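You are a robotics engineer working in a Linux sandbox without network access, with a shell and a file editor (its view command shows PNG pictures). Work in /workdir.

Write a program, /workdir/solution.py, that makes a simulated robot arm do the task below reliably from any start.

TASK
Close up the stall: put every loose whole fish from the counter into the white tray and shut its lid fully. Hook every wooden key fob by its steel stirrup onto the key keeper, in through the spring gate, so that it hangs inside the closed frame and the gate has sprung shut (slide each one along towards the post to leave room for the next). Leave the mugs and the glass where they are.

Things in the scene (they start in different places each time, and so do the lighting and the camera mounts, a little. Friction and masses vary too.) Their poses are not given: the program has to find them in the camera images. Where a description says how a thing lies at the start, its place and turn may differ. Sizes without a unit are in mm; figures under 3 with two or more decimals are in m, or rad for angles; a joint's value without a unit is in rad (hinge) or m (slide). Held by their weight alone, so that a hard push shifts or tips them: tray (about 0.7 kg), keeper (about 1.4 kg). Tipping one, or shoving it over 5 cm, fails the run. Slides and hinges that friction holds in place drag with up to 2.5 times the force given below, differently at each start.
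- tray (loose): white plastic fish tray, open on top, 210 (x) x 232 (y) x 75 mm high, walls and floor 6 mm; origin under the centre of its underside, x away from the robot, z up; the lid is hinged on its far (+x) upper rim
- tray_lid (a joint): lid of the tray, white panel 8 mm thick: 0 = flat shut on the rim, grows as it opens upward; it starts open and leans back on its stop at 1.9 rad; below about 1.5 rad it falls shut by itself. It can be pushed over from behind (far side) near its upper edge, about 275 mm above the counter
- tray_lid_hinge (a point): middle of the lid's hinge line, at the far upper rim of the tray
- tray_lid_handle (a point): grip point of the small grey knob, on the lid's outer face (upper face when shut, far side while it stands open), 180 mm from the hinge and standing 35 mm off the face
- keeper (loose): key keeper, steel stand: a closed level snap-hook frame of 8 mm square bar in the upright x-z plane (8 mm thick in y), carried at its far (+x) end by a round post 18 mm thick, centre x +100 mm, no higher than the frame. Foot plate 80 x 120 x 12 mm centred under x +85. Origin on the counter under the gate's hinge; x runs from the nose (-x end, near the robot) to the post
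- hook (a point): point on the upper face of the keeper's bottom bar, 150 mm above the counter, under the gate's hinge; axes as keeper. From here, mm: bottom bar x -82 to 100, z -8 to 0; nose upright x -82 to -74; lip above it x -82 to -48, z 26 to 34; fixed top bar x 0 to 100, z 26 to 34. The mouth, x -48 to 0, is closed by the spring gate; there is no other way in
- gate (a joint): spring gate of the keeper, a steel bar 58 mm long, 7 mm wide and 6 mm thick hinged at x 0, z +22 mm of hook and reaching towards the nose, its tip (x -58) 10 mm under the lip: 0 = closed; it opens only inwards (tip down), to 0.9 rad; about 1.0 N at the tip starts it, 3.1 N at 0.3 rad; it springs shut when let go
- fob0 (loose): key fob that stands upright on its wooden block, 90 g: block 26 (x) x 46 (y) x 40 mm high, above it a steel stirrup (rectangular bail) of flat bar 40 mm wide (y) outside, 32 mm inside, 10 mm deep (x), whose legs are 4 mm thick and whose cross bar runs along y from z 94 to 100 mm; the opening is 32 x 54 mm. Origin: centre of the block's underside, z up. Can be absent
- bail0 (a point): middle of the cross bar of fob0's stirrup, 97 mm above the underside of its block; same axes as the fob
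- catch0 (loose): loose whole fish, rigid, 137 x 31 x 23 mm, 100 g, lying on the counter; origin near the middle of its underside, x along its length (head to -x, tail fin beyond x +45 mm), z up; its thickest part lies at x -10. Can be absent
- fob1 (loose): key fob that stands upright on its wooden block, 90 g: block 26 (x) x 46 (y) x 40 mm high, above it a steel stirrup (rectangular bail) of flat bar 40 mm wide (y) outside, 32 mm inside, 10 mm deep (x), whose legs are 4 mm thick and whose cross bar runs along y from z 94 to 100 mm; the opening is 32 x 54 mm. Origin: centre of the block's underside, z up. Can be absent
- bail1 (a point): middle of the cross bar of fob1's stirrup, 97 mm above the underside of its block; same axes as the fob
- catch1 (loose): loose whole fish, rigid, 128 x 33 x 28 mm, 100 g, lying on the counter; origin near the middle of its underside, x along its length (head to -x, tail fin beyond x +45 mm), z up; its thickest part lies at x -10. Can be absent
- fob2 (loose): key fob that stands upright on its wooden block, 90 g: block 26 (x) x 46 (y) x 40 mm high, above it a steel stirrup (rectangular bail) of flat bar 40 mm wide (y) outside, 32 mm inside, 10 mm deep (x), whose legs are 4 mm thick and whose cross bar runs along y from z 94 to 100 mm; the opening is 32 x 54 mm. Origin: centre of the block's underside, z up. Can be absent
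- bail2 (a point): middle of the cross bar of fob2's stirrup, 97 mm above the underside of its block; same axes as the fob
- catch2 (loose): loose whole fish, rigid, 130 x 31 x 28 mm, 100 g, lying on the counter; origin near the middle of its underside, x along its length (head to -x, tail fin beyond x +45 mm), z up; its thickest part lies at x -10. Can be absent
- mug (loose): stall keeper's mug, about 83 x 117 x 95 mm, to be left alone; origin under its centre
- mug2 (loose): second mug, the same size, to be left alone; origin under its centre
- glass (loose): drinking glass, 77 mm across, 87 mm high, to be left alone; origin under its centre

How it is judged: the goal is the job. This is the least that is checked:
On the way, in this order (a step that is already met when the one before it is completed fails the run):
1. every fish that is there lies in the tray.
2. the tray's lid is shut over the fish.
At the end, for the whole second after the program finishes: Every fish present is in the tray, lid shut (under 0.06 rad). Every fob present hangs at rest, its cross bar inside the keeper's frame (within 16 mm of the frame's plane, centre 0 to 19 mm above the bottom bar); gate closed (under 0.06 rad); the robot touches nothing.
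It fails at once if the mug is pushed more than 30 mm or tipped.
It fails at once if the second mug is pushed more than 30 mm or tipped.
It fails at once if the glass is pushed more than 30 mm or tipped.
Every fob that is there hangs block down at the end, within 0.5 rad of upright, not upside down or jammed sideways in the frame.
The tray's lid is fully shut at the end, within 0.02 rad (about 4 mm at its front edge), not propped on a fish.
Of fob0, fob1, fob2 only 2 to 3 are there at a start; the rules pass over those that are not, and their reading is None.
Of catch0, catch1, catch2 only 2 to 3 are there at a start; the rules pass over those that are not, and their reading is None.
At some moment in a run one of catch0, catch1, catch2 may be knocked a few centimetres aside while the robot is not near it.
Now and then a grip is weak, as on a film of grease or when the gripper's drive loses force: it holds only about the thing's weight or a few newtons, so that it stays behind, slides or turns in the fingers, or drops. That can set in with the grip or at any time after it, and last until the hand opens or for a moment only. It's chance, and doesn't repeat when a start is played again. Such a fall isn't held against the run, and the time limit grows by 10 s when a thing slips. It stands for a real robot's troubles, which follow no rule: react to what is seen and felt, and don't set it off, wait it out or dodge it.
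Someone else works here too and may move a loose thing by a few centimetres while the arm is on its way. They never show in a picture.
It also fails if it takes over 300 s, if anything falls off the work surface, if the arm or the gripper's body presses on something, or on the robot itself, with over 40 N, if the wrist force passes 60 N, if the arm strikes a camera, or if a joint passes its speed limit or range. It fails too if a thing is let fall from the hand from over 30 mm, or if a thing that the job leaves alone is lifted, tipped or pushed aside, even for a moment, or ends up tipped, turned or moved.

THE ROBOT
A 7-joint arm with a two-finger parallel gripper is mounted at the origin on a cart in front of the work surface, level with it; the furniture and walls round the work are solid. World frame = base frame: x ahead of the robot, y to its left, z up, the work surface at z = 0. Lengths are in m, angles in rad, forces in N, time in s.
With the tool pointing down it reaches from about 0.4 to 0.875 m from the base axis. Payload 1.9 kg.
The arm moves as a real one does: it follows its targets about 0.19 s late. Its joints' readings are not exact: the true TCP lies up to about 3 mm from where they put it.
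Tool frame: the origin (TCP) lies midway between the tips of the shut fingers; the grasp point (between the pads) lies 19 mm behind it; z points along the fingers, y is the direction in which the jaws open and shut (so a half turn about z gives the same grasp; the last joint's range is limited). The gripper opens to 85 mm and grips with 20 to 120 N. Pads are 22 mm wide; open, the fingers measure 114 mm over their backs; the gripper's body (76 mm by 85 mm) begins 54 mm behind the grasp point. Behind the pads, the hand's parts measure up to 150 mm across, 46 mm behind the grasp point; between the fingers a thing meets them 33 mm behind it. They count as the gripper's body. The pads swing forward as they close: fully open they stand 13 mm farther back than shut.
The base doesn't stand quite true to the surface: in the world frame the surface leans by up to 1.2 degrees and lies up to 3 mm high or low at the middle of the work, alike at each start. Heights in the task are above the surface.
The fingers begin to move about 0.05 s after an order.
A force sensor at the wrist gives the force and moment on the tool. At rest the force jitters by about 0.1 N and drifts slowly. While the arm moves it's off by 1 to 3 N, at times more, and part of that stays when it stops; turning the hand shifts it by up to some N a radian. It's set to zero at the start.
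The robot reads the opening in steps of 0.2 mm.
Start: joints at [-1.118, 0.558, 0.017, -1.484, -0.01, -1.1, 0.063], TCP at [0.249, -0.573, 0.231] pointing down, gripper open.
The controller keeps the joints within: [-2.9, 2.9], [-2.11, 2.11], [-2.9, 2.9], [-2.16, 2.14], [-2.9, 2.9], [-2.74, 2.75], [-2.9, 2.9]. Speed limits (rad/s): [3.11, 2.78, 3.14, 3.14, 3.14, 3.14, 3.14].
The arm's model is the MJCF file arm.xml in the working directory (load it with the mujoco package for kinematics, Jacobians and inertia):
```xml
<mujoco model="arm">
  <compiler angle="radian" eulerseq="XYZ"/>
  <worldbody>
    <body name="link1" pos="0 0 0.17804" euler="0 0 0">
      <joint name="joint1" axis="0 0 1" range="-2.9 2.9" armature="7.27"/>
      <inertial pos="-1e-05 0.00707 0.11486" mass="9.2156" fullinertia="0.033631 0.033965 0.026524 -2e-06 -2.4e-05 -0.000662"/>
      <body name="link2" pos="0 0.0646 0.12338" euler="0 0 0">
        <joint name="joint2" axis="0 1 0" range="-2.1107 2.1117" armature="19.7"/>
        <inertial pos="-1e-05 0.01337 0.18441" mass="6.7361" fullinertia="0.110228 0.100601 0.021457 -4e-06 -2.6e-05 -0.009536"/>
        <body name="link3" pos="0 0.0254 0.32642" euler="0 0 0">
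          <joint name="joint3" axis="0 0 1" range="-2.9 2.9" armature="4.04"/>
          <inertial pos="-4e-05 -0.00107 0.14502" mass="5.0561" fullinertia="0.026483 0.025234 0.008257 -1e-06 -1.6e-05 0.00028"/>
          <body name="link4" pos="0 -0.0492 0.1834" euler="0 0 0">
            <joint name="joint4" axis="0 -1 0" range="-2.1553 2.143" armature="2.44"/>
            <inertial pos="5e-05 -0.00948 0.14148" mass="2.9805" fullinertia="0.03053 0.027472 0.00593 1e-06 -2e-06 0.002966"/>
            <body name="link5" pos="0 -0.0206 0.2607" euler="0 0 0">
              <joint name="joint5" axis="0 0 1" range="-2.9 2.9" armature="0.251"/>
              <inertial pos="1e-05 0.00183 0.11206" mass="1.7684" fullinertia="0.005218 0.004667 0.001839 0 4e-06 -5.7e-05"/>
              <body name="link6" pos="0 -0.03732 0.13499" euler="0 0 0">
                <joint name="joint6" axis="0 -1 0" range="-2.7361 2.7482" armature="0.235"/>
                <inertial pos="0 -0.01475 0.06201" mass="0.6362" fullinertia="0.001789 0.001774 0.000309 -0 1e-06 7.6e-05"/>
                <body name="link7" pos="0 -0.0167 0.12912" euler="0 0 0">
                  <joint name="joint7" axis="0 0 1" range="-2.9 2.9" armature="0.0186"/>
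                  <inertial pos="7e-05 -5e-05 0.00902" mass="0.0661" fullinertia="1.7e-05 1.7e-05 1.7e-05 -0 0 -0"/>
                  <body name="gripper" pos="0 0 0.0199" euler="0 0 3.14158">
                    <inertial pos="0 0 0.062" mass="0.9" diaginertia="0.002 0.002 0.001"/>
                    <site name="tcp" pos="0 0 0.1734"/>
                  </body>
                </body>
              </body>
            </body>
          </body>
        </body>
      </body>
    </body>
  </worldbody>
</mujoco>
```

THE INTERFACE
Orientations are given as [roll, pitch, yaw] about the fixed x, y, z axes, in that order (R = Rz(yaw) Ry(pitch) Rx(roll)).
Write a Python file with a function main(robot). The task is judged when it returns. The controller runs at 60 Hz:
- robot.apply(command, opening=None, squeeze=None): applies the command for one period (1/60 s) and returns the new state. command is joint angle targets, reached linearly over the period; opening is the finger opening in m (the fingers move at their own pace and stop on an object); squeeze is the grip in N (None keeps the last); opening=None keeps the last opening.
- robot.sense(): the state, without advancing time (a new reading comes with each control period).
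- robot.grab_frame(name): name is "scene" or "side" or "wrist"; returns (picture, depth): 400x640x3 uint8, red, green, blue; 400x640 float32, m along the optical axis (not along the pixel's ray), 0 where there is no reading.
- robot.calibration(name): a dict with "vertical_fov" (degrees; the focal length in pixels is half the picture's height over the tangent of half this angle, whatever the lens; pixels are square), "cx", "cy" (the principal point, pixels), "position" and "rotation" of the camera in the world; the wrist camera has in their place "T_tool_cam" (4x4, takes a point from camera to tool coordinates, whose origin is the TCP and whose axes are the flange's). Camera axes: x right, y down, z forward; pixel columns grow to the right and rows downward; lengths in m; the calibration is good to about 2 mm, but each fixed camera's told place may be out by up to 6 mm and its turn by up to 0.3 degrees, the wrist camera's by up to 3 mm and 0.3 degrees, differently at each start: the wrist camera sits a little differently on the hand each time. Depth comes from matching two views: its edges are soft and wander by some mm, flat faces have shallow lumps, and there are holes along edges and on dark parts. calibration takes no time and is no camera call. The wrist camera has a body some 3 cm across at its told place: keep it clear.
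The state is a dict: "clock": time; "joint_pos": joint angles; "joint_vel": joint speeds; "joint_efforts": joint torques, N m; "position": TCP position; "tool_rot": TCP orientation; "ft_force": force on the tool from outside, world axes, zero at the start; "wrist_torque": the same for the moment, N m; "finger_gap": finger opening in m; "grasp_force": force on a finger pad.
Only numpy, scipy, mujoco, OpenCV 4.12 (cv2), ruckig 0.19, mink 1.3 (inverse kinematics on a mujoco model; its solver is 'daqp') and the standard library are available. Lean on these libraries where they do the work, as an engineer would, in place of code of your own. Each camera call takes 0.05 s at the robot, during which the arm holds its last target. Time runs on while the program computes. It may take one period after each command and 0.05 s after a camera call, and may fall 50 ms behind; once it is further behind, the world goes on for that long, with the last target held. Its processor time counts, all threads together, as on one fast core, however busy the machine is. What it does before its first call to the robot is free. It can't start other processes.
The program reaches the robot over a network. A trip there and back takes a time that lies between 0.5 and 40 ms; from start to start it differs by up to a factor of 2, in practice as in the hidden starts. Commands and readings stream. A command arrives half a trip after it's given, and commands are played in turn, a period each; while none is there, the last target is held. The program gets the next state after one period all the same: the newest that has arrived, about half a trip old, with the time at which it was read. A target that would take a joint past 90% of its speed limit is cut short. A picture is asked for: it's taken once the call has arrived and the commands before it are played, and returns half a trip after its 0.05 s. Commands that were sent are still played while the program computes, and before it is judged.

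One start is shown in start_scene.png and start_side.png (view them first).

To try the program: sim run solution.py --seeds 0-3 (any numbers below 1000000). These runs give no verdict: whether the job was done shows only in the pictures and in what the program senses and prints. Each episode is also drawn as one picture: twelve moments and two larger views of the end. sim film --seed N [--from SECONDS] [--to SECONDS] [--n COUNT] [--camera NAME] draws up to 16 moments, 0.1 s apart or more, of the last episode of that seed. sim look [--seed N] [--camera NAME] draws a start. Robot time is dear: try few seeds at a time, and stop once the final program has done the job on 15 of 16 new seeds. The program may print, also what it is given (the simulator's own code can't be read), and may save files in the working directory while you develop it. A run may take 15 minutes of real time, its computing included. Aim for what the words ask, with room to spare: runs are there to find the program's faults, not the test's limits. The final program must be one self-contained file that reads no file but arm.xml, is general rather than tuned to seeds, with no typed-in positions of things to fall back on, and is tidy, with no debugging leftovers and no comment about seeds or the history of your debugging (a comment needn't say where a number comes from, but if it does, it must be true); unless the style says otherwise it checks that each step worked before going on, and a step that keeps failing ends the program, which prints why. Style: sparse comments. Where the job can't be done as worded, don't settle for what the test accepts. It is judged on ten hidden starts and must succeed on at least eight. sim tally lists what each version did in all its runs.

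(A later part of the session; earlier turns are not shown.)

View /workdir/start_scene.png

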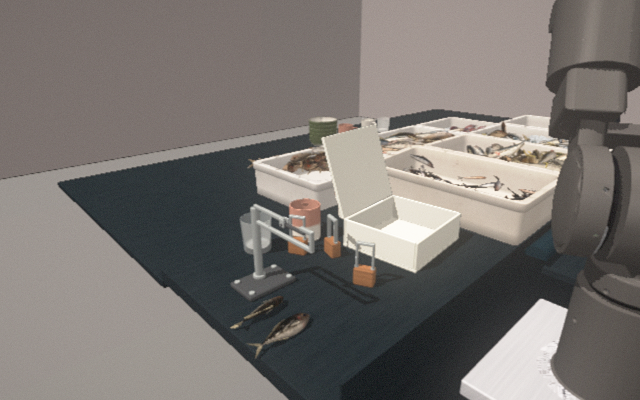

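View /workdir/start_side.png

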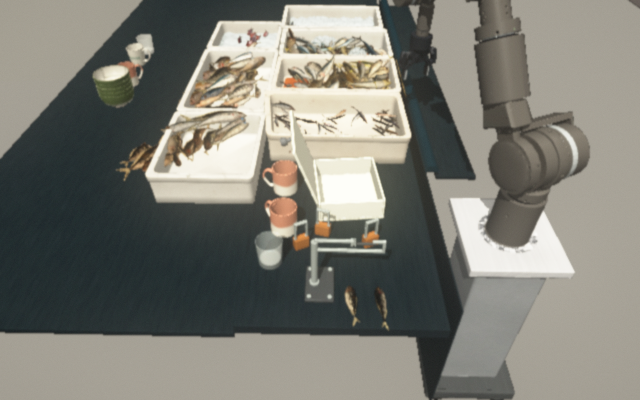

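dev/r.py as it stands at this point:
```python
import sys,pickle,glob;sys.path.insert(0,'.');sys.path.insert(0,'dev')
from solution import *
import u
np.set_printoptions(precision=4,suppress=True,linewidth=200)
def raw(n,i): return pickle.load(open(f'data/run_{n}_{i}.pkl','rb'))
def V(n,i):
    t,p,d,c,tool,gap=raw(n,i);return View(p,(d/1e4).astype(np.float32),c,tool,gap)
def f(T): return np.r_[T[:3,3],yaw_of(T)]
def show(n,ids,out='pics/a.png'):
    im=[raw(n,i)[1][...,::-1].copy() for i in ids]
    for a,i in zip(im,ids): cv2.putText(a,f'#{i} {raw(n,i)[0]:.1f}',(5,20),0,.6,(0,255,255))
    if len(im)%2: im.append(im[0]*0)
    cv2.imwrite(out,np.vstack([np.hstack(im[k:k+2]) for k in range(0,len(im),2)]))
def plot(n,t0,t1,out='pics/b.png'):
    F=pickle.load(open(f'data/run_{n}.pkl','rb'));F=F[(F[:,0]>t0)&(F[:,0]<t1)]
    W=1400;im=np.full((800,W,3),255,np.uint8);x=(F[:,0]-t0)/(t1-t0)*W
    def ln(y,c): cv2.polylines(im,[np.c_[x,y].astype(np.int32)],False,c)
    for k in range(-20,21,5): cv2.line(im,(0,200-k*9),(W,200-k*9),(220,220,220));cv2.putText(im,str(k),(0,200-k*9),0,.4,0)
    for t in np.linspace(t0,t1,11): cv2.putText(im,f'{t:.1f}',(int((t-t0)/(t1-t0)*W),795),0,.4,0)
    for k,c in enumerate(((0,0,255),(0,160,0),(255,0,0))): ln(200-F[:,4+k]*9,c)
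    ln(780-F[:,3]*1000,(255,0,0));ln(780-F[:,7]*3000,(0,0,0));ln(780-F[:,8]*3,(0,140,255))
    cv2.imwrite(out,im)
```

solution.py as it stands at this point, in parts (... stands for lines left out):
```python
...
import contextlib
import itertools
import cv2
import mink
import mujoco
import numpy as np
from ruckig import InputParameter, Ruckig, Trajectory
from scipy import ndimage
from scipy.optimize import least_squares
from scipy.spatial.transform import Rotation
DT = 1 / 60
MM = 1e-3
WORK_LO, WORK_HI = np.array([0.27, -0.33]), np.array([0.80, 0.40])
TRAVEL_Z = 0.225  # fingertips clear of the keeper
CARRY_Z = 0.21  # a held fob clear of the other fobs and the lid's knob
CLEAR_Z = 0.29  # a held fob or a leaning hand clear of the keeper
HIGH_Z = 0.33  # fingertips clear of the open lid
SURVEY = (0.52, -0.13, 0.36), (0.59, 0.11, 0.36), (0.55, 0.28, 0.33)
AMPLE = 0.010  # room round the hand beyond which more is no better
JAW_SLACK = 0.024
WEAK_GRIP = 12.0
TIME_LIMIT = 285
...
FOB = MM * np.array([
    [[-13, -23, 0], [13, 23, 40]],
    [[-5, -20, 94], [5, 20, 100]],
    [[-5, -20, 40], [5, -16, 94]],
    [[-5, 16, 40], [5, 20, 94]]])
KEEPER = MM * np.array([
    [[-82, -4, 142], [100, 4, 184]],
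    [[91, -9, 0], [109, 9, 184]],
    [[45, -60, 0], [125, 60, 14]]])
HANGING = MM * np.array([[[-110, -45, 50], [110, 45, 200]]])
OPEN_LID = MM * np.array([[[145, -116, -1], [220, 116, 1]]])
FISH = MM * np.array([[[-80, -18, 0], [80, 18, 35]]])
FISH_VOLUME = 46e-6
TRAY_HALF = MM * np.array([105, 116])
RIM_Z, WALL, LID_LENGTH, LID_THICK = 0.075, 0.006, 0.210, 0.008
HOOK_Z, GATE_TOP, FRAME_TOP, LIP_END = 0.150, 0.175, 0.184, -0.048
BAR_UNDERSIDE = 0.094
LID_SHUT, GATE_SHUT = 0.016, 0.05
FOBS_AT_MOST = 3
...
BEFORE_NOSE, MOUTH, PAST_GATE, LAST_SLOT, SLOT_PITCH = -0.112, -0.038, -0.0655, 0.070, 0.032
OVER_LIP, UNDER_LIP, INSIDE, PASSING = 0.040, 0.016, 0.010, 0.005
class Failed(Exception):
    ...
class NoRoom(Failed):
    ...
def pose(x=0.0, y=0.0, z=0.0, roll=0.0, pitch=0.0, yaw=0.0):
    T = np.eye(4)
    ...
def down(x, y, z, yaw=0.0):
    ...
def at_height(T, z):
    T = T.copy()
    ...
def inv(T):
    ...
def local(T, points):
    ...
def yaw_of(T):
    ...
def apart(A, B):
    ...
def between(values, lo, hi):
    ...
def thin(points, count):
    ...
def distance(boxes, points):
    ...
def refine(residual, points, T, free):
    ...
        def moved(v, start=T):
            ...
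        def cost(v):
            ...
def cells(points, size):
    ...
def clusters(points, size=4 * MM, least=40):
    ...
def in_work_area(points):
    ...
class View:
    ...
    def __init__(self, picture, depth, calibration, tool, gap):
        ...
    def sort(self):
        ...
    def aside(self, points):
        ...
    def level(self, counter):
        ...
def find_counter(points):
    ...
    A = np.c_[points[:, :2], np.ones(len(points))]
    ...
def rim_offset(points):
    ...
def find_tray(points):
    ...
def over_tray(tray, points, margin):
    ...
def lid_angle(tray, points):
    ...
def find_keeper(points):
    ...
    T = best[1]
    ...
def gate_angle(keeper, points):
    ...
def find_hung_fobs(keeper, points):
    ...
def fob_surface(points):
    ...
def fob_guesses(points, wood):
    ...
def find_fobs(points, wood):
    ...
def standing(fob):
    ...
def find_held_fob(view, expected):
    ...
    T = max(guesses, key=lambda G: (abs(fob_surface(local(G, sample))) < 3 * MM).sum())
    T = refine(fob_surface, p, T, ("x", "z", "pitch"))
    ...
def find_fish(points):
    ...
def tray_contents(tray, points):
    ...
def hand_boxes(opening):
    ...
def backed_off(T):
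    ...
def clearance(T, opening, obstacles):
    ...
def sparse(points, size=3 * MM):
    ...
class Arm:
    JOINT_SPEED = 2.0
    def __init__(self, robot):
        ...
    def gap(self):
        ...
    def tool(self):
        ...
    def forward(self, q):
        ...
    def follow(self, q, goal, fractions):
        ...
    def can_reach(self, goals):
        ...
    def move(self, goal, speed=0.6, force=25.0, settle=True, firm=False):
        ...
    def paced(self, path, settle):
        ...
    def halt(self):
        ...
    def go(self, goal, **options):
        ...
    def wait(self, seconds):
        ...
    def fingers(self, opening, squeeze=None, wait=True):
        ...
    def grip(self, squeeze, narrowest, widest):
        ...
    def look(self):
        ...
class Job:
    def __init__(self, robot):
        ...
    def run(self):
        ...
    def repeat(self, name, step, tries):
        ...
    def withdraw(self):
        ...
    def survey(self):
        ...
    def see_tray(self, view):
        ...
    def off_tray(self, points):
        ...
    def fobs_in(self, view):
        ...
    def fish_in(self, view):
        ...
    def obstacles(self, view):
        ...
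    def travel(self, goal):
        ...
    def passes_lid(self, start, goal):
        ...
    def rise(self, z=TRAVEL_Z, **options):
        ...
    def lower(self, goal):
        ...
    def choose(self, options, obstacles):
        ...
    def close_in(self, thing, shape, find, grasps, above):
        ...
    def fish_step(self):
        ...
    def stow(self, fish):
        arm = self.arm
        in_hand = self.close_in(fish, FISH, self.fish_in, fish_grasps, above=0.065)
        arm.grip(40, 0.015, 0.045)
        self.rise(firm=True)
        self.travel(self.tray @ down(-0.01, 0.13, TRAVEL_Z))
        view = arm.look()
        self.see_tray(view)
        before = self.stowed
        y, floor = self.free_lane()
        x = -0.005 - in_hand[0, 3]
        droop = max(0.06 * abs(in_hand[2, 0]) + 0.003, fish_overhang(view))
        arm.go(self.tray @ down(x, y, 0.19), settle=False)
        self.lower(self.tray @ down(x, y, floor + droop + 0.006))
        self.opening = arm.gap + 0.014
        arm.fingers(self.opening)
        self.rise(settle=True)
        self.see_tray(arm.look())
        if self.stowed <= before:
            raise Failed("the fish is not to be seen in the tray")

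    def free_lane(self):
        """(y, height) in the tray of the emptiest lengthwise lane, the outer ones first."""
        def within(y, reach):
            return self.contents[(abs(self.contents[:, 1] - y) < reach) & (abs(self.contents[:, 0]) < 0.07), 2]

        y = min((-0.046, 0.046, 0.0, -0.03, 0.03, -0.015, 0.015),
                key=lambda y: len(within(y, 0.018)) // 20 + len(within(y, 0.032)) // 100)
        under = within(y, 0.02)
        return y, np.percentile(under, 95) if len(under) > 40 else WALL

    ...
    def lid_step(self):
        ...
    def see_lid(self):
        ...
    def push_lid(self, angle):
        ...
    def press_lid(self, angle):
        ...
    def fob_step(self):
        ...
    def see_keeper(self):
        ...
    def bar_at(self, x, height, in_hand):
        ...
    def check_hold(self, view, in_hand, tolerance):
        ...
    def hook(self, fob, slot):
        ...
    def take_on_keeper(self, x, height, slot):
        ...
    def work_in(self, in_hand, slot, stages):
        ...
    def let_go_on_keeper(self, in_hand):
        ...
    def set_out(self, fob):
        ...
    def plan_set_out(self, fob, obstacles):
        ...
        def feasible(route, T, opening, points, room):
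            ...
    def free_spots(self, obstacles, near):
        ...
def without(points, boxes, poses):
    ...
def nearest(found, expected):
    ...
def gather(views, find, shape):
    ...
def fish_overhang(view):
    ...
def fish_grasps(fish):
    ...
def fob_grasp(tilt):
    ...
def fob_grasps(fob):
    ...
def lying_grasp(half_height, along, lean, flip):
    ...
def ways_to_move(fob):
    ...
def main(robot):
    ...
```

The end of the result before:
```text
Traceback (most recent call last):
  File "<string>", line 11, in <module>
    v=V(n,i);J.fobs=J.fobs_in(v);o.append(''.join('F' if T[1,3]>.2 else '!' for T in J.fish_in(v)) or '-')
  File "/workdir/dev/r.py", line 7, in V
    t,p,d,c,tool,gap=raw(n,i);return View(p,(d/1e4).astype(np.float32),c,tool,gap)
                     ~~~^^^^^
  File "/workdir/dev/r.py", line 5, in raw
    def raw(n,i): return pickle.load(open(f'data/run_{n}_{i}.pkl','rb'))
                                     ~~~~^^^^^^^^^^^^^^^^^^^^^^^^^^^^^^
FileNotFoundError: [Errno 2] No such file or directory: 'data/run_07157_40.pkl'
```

```bash
cd /workdir; cat > dev/t2.py <<'E'
import sys,os,time;sys.path.insert(0,'dev')
from r import *
class R:
  def calibration(s,n):return None
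  def sense(s):return dict(joint_pos=[0,.4,0,-1.6,0,-1.1,0])
if sys.argv[1]=='fish':
 for n in ('07157','03904','04954','07032','05643'):
  J=Job(R());J.tray=find_tray(V(n,0).points);J.keeper=find_keeper(J.off_tray(V(n,1).points));o=[]
  for i in range(0,39 if n in('07157','03904') else 15):
    v=V(n,i);J.fobs=J.fobs_in(v);o.append(''.join('F' if T[1,3]>.2 else '!' for T in J.fish_in(v)) or '-')
  print(n,*o)
else:
 rng=np.random.default_rng(0)
 for n,i0,ids in (('04954',0,(18,19,20)),('05643',0,(20,21,22)),('07032',0,(23,24,25))):
  J=Job(R());J.tray=find_tray(V(n,0).points);J.lid_open=False;views=[V(n,i) for i in ids]
  J.keeper=K=find_keeper(J.off_tray(V(n,1).points));fobs=gather(views,J.fobs_in,FOB)
  ob=sparse(np.vstack([v.obstacles[v.aside(v.obstacles)<.22] for v in views]),.005);ob=without(ob,FOB,fobs[:1])
  J.bare=sparse(np.vstack([v.all[abs(v.all[:,2])<.005] for v in views]),.01)
  g=np.mgrid[-.023:.0231:.004,-.023:.0231:.004,0:.1:.004].reshape(3,-1).T;g=g[abs(fob_surface(g))<.002]
  print(n,np.array(J.free_spots(ob,np.array([.45,.1]))).round(2).tolist())
  k=0
  while k<16:
    c=(K@pose(rng.uniform(-.16,.05),rng.uniform(-.1,.04)))[:2,3];m=rng.choice(3,p=[.25,.55,.2])
    T=pose(*c,[.02,.013,.023][m],yaw=rng.uniform(-3.14,3.14))@[pose(),pose(pitch=np.pi/2),pose(roll=np.pi/2)][m]@pose(z=-.02)
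    if fob_surface(local(T,ob)).min()<.006: continue
    k+=1;t=time.time();o=np.vstack([ob,local(inv(T),g)])
    J.arm.q=J.arm.follow(np.array([0,.4,0,-1.6,0,-1.1,0]),down(*c,CLEAR_Z),np.linspace(.05,1,20))[-1]
    try:
      try:
        if m: raise NoRoom
        J.choose(fob_grasps(T),ob);r='direct'
      except NoRoom:
        G,P,w=J.plan_set_out(T,o);up=(P@inv(G)@T)[2,2];r=f'lean {np.degrees(np.arccos(-G[2,2]-1e-9)):.0f} w {w} up {up:.1f} at {P[:2,3]}'
    except Failed as e: r='FAIL'
    print('  ',['stand','flat','edge'][m],local(K,np.r_[c,0])[:2].round(3),round(np.degrees(np.arctan2(T[1,2],T[0,2]))),r,round(time.time()-t,1))
E
export OMP_NUM_THREADS=1; python dev/t2.py fish; python dev/t2.py plan
```

```text
07157 - FF FF FF FF - - - F F - - - - - - - - - - - - - - - - - - - - - - - - - - - - -
03904 - FF FFF FFF FFF - - - F F - - - - - - - - - - - - - - - - - - - - - - - - - - - - -
04954 F FF FF FF FF F - - F F - - - - -
07032 F FF FFF FFF FFF - - - FF FF - - - F F
05643 F FFF FFF FFF FFF - - FF FF - - F F - -
04954 [[0.54, 0.25], [0.6, 0.26], [0.48, 0.27], [0.66, 0.26], [0.38, 0.3]]
   edge [-0.046  0.031] 91 lean 30 w 0.026 up 1.0 at [0.5266 0.2463] 0.1
   stand [ 0.032 -0.082] 0 direct 0.0
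   edge [-0.077  0.039] 145 lean 30 w 0.026 up 1.0 at [0.528  0.2451] 0.1
   edge [-0.015  0.028] 155 FAIL 0.1
   edge [-0.014 -0.073] -28 FAIL 0.1
   stand [ 0.028 -0.093] 0 direct 0.1
   flat [-0.041  0.038] 123 lean 45 w 0.04 up 1.0 at [0.5318 0.2556] 0.0
   stand [-0.028  0.025] 0 lean 40 w 0.04 up 1.0 at [0.5282 0.2456] 0.1
   stand [-0.02 -0.04] 0 direct 0.0
   edge [-0.153  0.038] 135 lean 30 w 0.026 up 1.0 at [0.5229 0.2551] 0.0
   stand [-0.157 -0.021] 0 direct 0.0
   stand [-0.138 -0.021] 0 direct 0.0
   stand [-0.031  0.031] 0 lean 40 w 0.01 up 1.0 at [0.5383 0.2439] 0.1
   stand [-0.11   0.036] 0 lean 0 w 0.01 up 1.0 at [0.535 0.255] 0.0
   edge [-0.037 -0.078] -10 FAIL 0.1
   stand [-0.002 -0.028] 0 direct 0.0
05643 [[0.5, 0.28], [0.7, -0.08], [0.57, 0.3], [0.64, 0.3], [0.34, 0.25]]
   edge [-0.153 -0.051] -101 lean 0 w 0.026 up 0.0 at [0.485 0.285] 0.6
   stand [-0.155 -0.051] 0 direct 0.0
   stand [-0.089  0.025] 0 lean 26 w 0.04 up 1.0 at [0.5127 0.2835] 0.0
   stand [-0.147 -0.022] 0 direct 0.0
   stand [-0.066 -0.099] 0 direct 0.0
   stand [-0.027 -0.008] 0 lean 40 w 0.04 up 1.0 at [0.5234 0.2841] 0.1
   flat [-0.153 -0.035] -58 lean 30 w 0.046 up 1.0 at [0.4879 0.2803] 0.0
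   edge [-0.153 -0.047] 138 lean 30 w 0.026 up 1.0 at [0.477  0.2759] 0.1
   stand [-0.077 -0.012] 0 lean 40 w 0.01 up 1.0 at [0.4935 0.2835] 0.1
   stand [-0.137 -0.021] 0 lean 0 w 0.01 up 1.0 at [0.485 0.285] 0.0
   stand [ 0.032 -0.097] 0 direct 0.0
   flat [-0.15  -0.042] 145 lean 0 w 0.046 up 0.0 at [0.485 0.285] 0.6
   edge [-0.113 -0.017] -2 FAIL 0.1
   stand [-0.082 -0.004] 0 lean 40 w 0.01 up 1.0 at [0.5086 0.274 ] 0.1
   edge [-0.156 -0.039] 123 lean 30 w 0.026 up 1.0 at [0.4748 0.2784] 0.1
   stand [-0.148 -0.094] 0 direct 0.0
07032 [[0.48, 0.27], [0.64, -0.09], [0.56, 0.28], [0.6, -0.02], [0.45, 0.05]]
   stand [-0.074 -0.025] 0 lean 40 w 0.01 up 1.0 at [0.4739 0.2716] 0.1
   stand [-0.098 -0.083] 0 direct 0.0
   stand [-0.091 -0.062] 0 direct 0.0
   flat [-0.061 -0.073] -173 lean 20 w 0.046 up 0.0 at [0.4871 0.2734] 0.2
   edge [-0.049 -0.081] -19 FAIL 0.1
   stand [-0.048 -0.017] 0 lean 40 w 0.04 up 1.0 at [0.4941 0.2822] 0.1
   edge [-0.065 -0.013] -15 FAIL 0.1
   stand [-0.078 -0.034] 0 direct 0.0
   stand [-0.066 -0.054] 0 direct 0.0
   stand [-0.074 -0.036] 0 lean 26 w 0.01 up 1.0 at [0.4914 0.2795] 0.1
   stand [-0.074 -0.029] 0 lean 26 w 0.01 up 1.0 at [0.4905 0.2806] 0.1
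   stand [-0.02 -0.01] 0 lean 49 w 0.01 up 1.0 at [0.5374 0.2696] 0.1
   stand [-0.052 -0.083] 0 direct 0.0
   stand [-0.104 -0.077] 0 direct 0.0
   flat [-0.086 -0.065] -111 lean 0 w 0.04 up 0.0 at [0.4365 0.2939] 0.1
   stand [-0.094 -0.073] 0 direct 0.1
```

```bash
cd /workdir; mkdir -p keep; cp data/run_04954_{0,1,18,19,20}.pkl keep/; rm data/run_*; cat solution.py dev/log.py > dev/run.py; sim run dev/run.py --seeds 5,8,9,10 | cut -c1-220
```

```text
seed 5: ran (99.66 s, 2.18 s of it while the program computed)
  peaks (forces smoothed over 0.04 s; joint_speed as a share of its limit): {'wrist_N': 12.68, 'joint_speed': 0.53}; upsets: ['catch2 knocked at 61.9 s']
  printed:
    [5.2] #2 survey fish [0.608 0.282 0.    1.555] [0.547 0.246 0.    1.72 ] fobs [ 0.548  0.098 -0.     1.87   1.   ] [ 0.42   0.087 -0.     1.753  1.   ] stowed 0
    found 2 fish and 2 fobs
    [36.1] #13 survey fish fobs [ 0.548  0.095 -0.     1.939  1.   ] [ 0.42   0.087 -0.     1.736  1.   ] stowed 2
    [38.2] #14 lid 1.8835 [ 0.4866 -0.1007  0.     -0.056 ]
    [46.3] #15 lid 0.0008 [ 0.4866 -0.1007  0.     -0.056 ]
    [50.0] #18 survey fish fobs [ 0.548  0.098 -0.     1.864  1.   ] [ 0.419  0.092 -0.     1.74   1.   ] stowed 2
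    [51.8] #19 keeper [ 0.5663  0.1377 -0.0011 -0.1367] [] -0.007
    [53.4] choose [ 0.5452  0.1017  0.0761 -1.3187] tilt 0.3 0.064 room 0.008
    [73.8] #28 keeper [ 0.566   0.1383 -0.001  -0.1367] [0.0715 0.0006] -0.003
    [92.5] #37 keeper [ 0.5669  0.1376 -0.001  -0.1366] [0.0708 0.0005 0.0403 0.0004] 0.0
    [96.6] #40 survey fish fobs stowed 2
    done
    [98.3] data/run_04954.pkl
seed 8: ran (114.0 s, 3.56 s of it while the program computed)
  peaks (forces smoothed over 0.04 s; joint_speed as a share of its limit): {'wrist_N': 19.37, 'joint_speed': 0.5}; upsets: ['catch0 was moved 16 mm at 8.4 s', 'catch2 knocked at 18.1 s']
  printed:
    [5.3] #2 survey fish [0.6  0.28 0.   1.49] [0.509 0.284 0.    1.591] fobs [ 0.46   0.017 -0.     1.443  1.   ] [ 0.546 -0.01  -0.     1.159  1.   ] [ 0.637 -0.018 -0.001  1.694  1.   ] stowed 0
    found 2 fish and 3 fobs
    [37.0] #13 survey fish fobs [ 0.46   0.018 -0.     1.453  1.   ] [ 0.639 -0.018 -0.001  1.651  1.   ] [ 0.545 -0.009 -0.     1.171  1.   ] stowed 2
    [39.3] #14 lid 1.8852 [ 0.4819 -0.1868  0.      0.0647]
    [47.2] #15 lid -0.0004 [ 0.4819 -0.1868  0.      0.0647]
    [51.1] #18 survey fish fobs [ 0.46   0.018 -0.     1.426  1.   ] [ 0.639 -0.018 -0.001  1.675  1.   ] [ 0.545 -0.01  -0.     1.185  1.   ] stowed 2
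    [53.0] #19 keeper [ 0.5274  0.169  -0.0004 -0.1197] [] 0.002
    [72.9] #28 keeper [ 0.5267  0.1689 -0.0005 -0.1183] [0.0711 0.0006] -0.002
    [92.0] #37 keeper [ 0.5279  0.1687 -0.0005 -0.1182] [0.0703 0.0008 0.0407 0.0005] -0.006
    [111.2] #46 keeper [ 0.5286  0.1688 -0.0006 -0.1193] [0.0702 0.0008 0.0401 0.001  0.0106 0.0007] -0.008
    done
    [112.7] data/run_07157.pkl
seed 9: ran (97.61 s, 1.87 s of it while the program computed)
  peaks (forces smoothed over 0.04 s; joint_speed as a share of its limit): {'wrist_N': 14.59, 'joint_speed': 0.53}; upsets: ['tray was moved 22 mm at 15.4 s', 'catch2 knocked at 43.2 s']
  printed:
    [5.2] #2 survey fish [0.611 0.288 0.    1.781] [0.484 0.262 0.    1.527] fobs [ 0.448  0.032 -0.     1.248  1.   ] [ 0.548 -0.001 -0.     1.495  1.   ] stowed 0
    found 2 fish and 2 fobs
    [35.9] #13 survey fish fobs [ 0.448  0.032 -0.     1.277  1.   ] [ 0.548 -0.001 -0.     1.554  1.   ] stowed 2
    [38.2] #14 lid 1.8792 [ 0.4416 -0.2033  0.      0.0691]
    [46.0] #15 lid 0.0003 [ 0.4416 -0.2033  0.      0.0691]
    [49.7] #18 survey fish fobs [ 0.448  0.032 -0.     1.247  1.   ] [ 0.548 -0.001 -0.     1.54   1.   ] stowed 2
    [51.2] #19 keeper [ 0.5402  0.1646 -0.0005 -0.1409] [] 0.005
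    [71.2] #28 keeper [ 0.5412  0.1642 -0.0002 -0.1388] [0.0707 0.0008] 0.0
    [90.7] #37 keeper [ 0.541   0.1645 -0.0007 -0.1398] [0.0706 0.0006 0.0398 0.0008] -0.003
    [94.8] #40 survey fish fobs stowed 2
    done
    [96.3] data/run_05990.pkl
seed 10: ran (98.76 s, 2.14 s of it while the program computed)
  peaks (forces smoothed over 0.04 s; joint_speed as a share of its limit): {'wrist_N': 15.11, 'joint_speed': 0.5}; upsets: ['catch0 knocked at 17.9 s']
  printed:
    [5.3] #2 survey fish [0.412 0.281 0.    1.644] [0.501 0.289 0.    1.559] fobs [0.512 0.062 0.    1.472 1.   ] [0.57  0.005 0.    1.518 1.   ] stowed 0
    found 2 fish and 2 fobs
    [37.2] #13 survey fish fobs [ 0.512  0.063 -0.     1.449  1.   ] [ 0.57   0.006 -0.     1.489  1.   ] stowed 2
    [39.5] #14 lid 1.8891 [ 0.5021 -0.157   0.     -0.0897]
    [47.4] #15 lid -0.0006 [ 0.5021 -0.157   0.     -0.0897]
    [51.1] #18 survey fish fobs [ 0.512  0.063 -0.     1.461  1.   ] [ 0.57   0.005 -0.     1.517  1.   ] stowed 2
    [52.7] #19 keeper [ 0.5141  0.1721 -0.0002 -0.0211] [] -0.005
    [72.5] #28 keeper [ 0.5146  0.1721 -0.0001 -0.0197] [0.071  0.0008] 0.005
    [91.6] #37 keeper [ 0.5149  0.1718 -0.0004 -0.02  ] [0.0706 0.0009 0.0402 0.0008] -0.006
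    [95.7] #40 survey fish fobs stowed 2
    done
    [97.4] data/run_06958.pkl
seed 5 drawn, picture: /workdir/pics/film_20_5.png
seed 8 drawn, picture: /workdir/pics/film_20_8.png
seed 9 drawn, picture: /workdir/pics/film_20_9.png
seed 10 drawn, picture: /workdir/pics/film_20_10.png
4 run
```

```bash
cd /workdir; python -c "
import sys;sys.path.insert(0,'dev')
from r import *
for n,t in (('05990',15.4),('07157',8.4),('07157',18.1),('06958',17.9)):
  F=pickle.load(open(f'data/run_{n}.pkl','rb'));print(n,t,F[np.searchsorted(F[:,0],t),1:4],[round(raw(n,i)[0],1) for i in range(3,11)])
for i in (0,5,6,9,10): print(f(find_tray(V('05990',i).points)))
show('05990',[5,6,9,10]);plot('05990',5,36)
"
```

View /workdir/pics/a.png

View /workdir/pics/b.png

```text
05990 15.4 [ 0.4605 -0.2374  0.1814] [7.6, 9.0, 13.9, 18.8, 21.0, 22.3, 27.3, 32.0]
07157 8.4 [0.5097 0.286  0.1505] [7.8, 9.1, 13.9, 18.9, 21.1, 23.1, 28.1, 33.0]
07157 18.1 [ 0.4701 -0.228   0.1767] [7.8, 9.1, 13.9, 18.9, 21.1, 23.1, 28.1, 33.0]
06958 17.9 [ 0.4854 -0.1981  0.166 ] [7.6, 8.9, 13.8, 18.7, 21.0, 23.3, 28.2, 32.9]
[ 0.4599 -0.1902  0.      0.0708]
[ 0.4584 -0.1904  0.      0.0698]
[ 0.4395 -0.2055  0.      0.0726]
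[ 0.4391 -0.2011  0.      0.0678]
[ 0.439  -0.2019  0.      0.0621]
```

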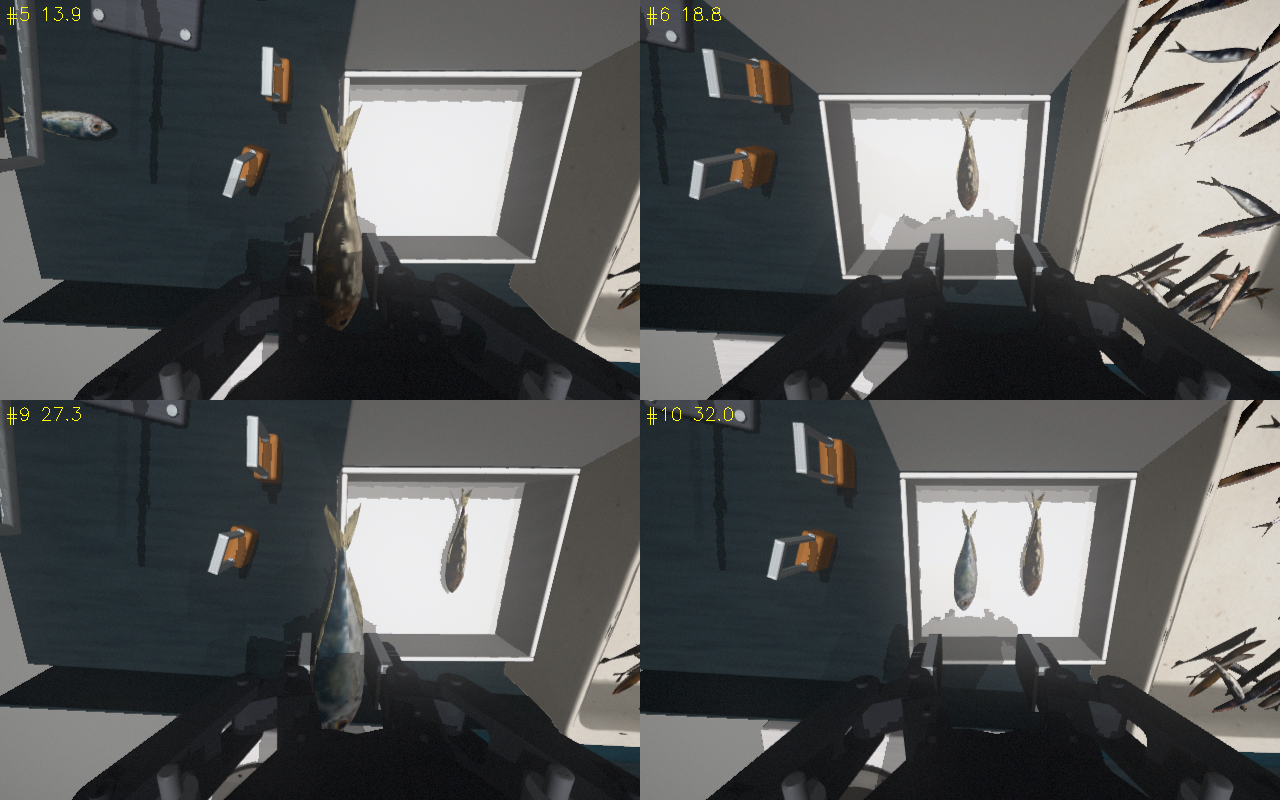

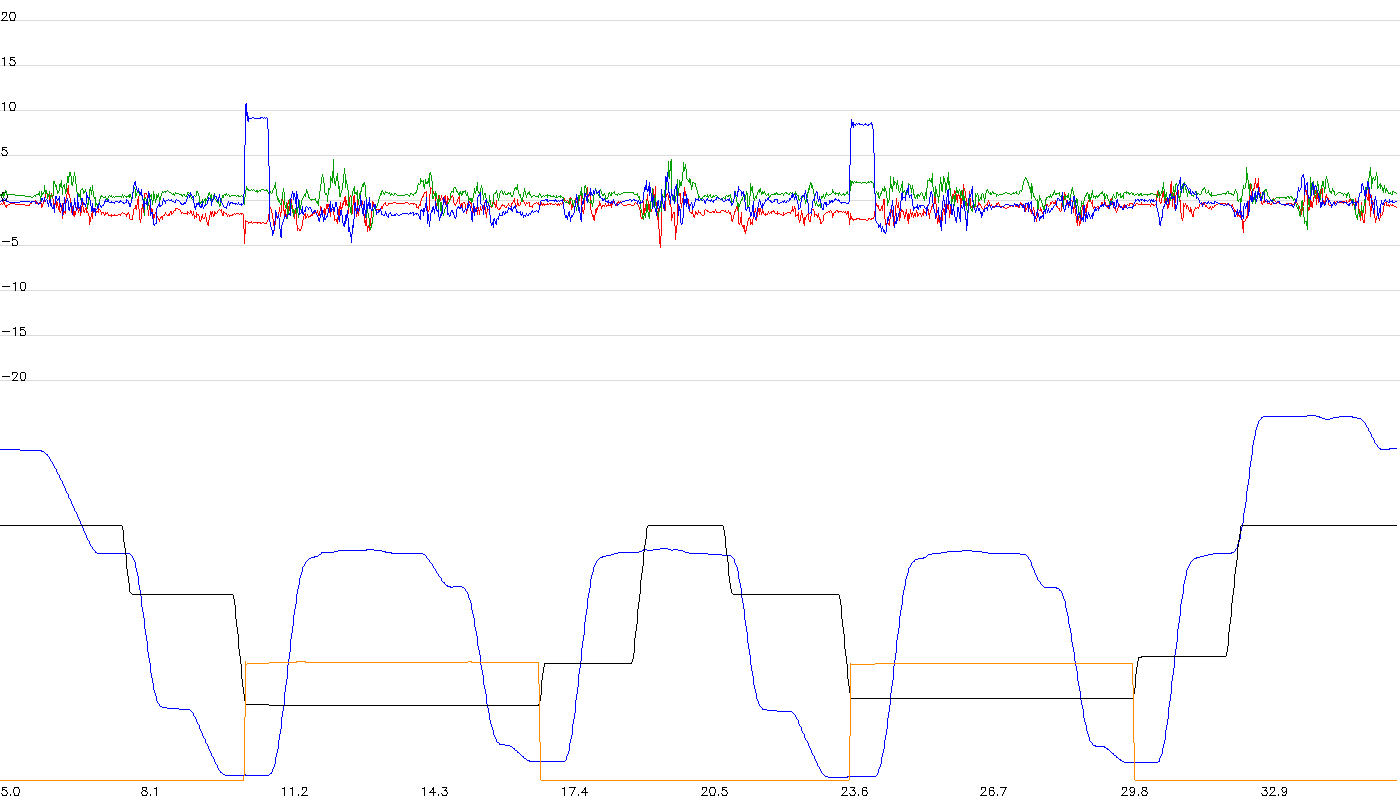

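```bash
cd /workdir; python - <<'E'
s=open('solution.py').read()
def rep(a,b):
    global s
    assert s.count(a)==1,(s.count(a),a);s=s.replace(a,b)
rep('''        arm.go(self.tray @ down(x, y, 0.19), settle=False)
''','''        self.hover_in_tray(x, y, RIM_Z + 0.035 + droop)
''')
rep('''    def free_lane(self):''','''    def hover_in_tray(self, x, y, z):
        """Come down to just over the rim, and start again if the tray has been moved meanwhile."""
        arm = self.arm
        for _ in range(3):
            arm.go(self.tray @ down(x, y, z + 0.05), settle=False)
            arm.go(self.tray @ down(x, y, z))
            with contextlib.suppress(Failed):
                if apart(find_tray(arm.look().points), self.tray)[0] < 0.008:
                    return
            self.rise(settle=True)
            self.tray = find_tray(arm.look().points)
        raise Failed("the tray does not stay where it was seen")

    def free_lane(self):''')
open('solution.py','w').write(s)
E
cat > dev/inj.py <<'E'

_JI=Job.__init__
def _ji(s,r): _JI(s,r);_A['j']=s
Job.__init__=_ji
_ap=_R.apply
_S={'left':0}
def _apply(s,q,opening=None,squeeze=None):
    a,j=_A.get('a'),_A.get('j')
    if _S['left']>0:
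        _S['left']-=1
        if _S['left']==0 and a.held is not None: opening=0.0
    elif INJ and a.held is not None and j.keeper is not None:
        p=local(j.keeper,local(a.counter,a.state['position']));fob=not j.lid_open
        name,test=INJ[0]
        if test(p[0],p[1],p[2],fob):
            print(_t(),'INJECT',name);INJ.pop(0);opening=a.gap+0.008;_S['left']=20
    return _ap(s,q,opening=opening,squeeze=squeeze)
_R.apply=_apply
ALL=dict(
 fishmid=lambda x,y,z,f:not f and y<-0.04 and z>.2,
 fishkeeper=lambda x,y,z,f:not f and abs(y)<0.02 and z>.2,
 carry=lambda x,y,z,f:f and z>.2 and x<-.07,
 nose=lambda x,y,z,f:f and abs(y)<.01 and z<.176 and x<-.1,
 lip=lambda x,y,z,f:f and abs(y)<.01 and z>.165 and -.068<x<-.05,
 gate=lambda x,y,z,f:f and abs(y)<.01 and z<.152 and -.045<x<-.03,
 under=lambda x,y,z,f:f and abs(y)<.01 and z<.147 and -.06<x<-.051,
 slide=lambda x,y,z,f:f and abs(y)<.01 and z<.140 and -.04<x<-.02)
E
mk(){ cat solution.py dev/log.py dev/inj.py > dev/$1.py; echo "INJ=[(n,ALL[n]) for n in '$2'.split()]" >> dev/$1.py; }
mk ia "fishmid lip gate under slide"; mk ib "fishkeeper carry nose"; rm data/run_*
(sim run dev/ia.py --seeds 10; sim run dev/ib.py --seeds 9) | cut -c1-220
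```

```text
seed 10: ran (58.03 s, 4.07 s of it while the program computed)
  peaks (forces smoothed over 0.04 s; joint_speed as a share of its limit): {'wrist_N': 13.84, 'joint_speed': 0.5}; upsets: ['catch0 knocked at 17.9 s']
  printed:
    [5.3] #2 survey fish [0.412 0.281 0.    1.644] [0.501 0.289 0.    1.559] fobs [0.512 0.062 0.    1.472 1.   ] [0.57  0.005 0.    1.518 1.   ] stowed 0
    found 2 fish and 2 fobs
    [12.7] INJECT fishmid
    14 s, stowing the fish: it slipped out of the fingers
    [18.8] #7 survey fish [0.463 0.276 0.    1.524] [0.48  0.003 0.    2.174] fobs [ 0.512  0.063 -0.     1.49   1.   ] [ 0.57   0.005 -0.     1.512  1.   ] stowed 0
    [21.1] choose [0.4627 0.2559 0.003  1.4988] tilt 0.0 0.046 room 0.0117
    35 s, stowing the fish: there is no room for the hand
    [41.1] #16 survey fish [0.481 0.003 0.    2.173] fobs [ 0.512  0.063 -0.     1.482  1.   ] [ 0.57   0.005 -0.     1.513  1.   ] stowed 1
    41 s, stowing the fish: there is no room for the hand
    [45.2] #19 survey fish [0.48  0.003 0.    2.173] fobs [ 0.512  0.062 -0.     1.482  1.   ] [0.57  0.006 0.    1.503 1.   ] stowed 1
    45 s, stowing the fish: there is no room for the hand
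    [49.2] #22 survey fish [0.48  0.003 0.    2.177] fobs [ 0.512  0.063 -0.     1.478  1.   ] [ 0.57   0.006 -0.     1.522  1.   ] stowed 1
    49 s, stowing the fish: there is no room for the hand
    [53.2] #25 survey fish [0.48  0.003 0.    2.187] fobs [0.512 0.063 0.    1.502 1.   ] [0.57  0.005 0.    1.514 1.   ] stowed 1
    56 s, stowing the fish: there is no room for the hand
    stopped: stowing the fish failed 6 times, last because there is no room for the hand
    [56.7] data/run_06958.pkl
seed 10 drawn, picture: /workdir/pics/film_21_10.png
1 run
seed 9: ran (98.26 s, 3.42 s of it while the program computed)
  peaks (forces smoothed over 0.04 s; joint_speed as a share of its limit): {'wrist_N': 38.16, 'joint_speed': 0.65}; upsets: ['tray was moved 22 mm at 28.0 s', 'catch2 knocked at 43.2 s']
  printed:
    [5.2] #2 survey fish [0.611 0.288 0.    1.781] [0.484 0.262 0.    1.527] fobs [ 0.448  0.032 -0.     1.248  1.   ] [ 0.548 -0.001 -0.     1.495  1.   ] stowed 0
    found 2 fish and 2 fobs
    [12.5] INJECT fishkeeper
    14 s, stowing the fish: it slipped out of the fingers
    [18.6] #7 survey fish [0.484 0.262 0.    1.528] [0.472 0.04  0.    1.015] fobs [ 0.435  0.01   0.013 -0.632 -0.008] [ 0.547 -0.    -0.     1.54   1.   ] stowed 0
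    [38.1] choose [0.4874 0.0655 0.003  1.0258] tilt 0.0 0.046 room 0.006
    [55.7] #22 survey fish fobs [ 0.437  0.008  0.013  1.529 -0.005] [ 0.548 -0.001 -0.     1.537  1.   ] stowed 2
    [58.1] #23 lid 1.879 [ 0.4419 -0.2035  0.      0.0658]
    [65.9] #24 lid -0.0001 [ 0.4419 -0.2035  0.      0.0658]
    [69.5] #27 survey fish fobs [ 0.435  0.009  0.013  1.471 -0.009] [ 0.548 -0.001 -0.     1.532  1.   ] stowed 2
    [71.2] #28 keeper [ 0.5407  0.1644 -0.0005 -0.1392] [] -0.004
    [78.6] INJECT carry
    79 s, hooking the fobs: it slipped out of the fingers
    [84.9] #34 survey fish fobs [0.436 0.178 0.022 2.773 0.012] [ 0.436  0.007  0.013  1.57  -0.004] stowed 2
    [86.8] #35 keeper [ 0.5413  0.1647 -0.0005 -0.1404] [] 0.003
    [95.6] INJECT nose
    96 s, hooking the fobs: the grip went weak
    putting it back: the hand ran into something
    stopped: the hand ran into something
    [97.0] data/run_05990.pkl
seed 9 drawn, picture: /workdir/pics/film_22_9.png
1 run
```

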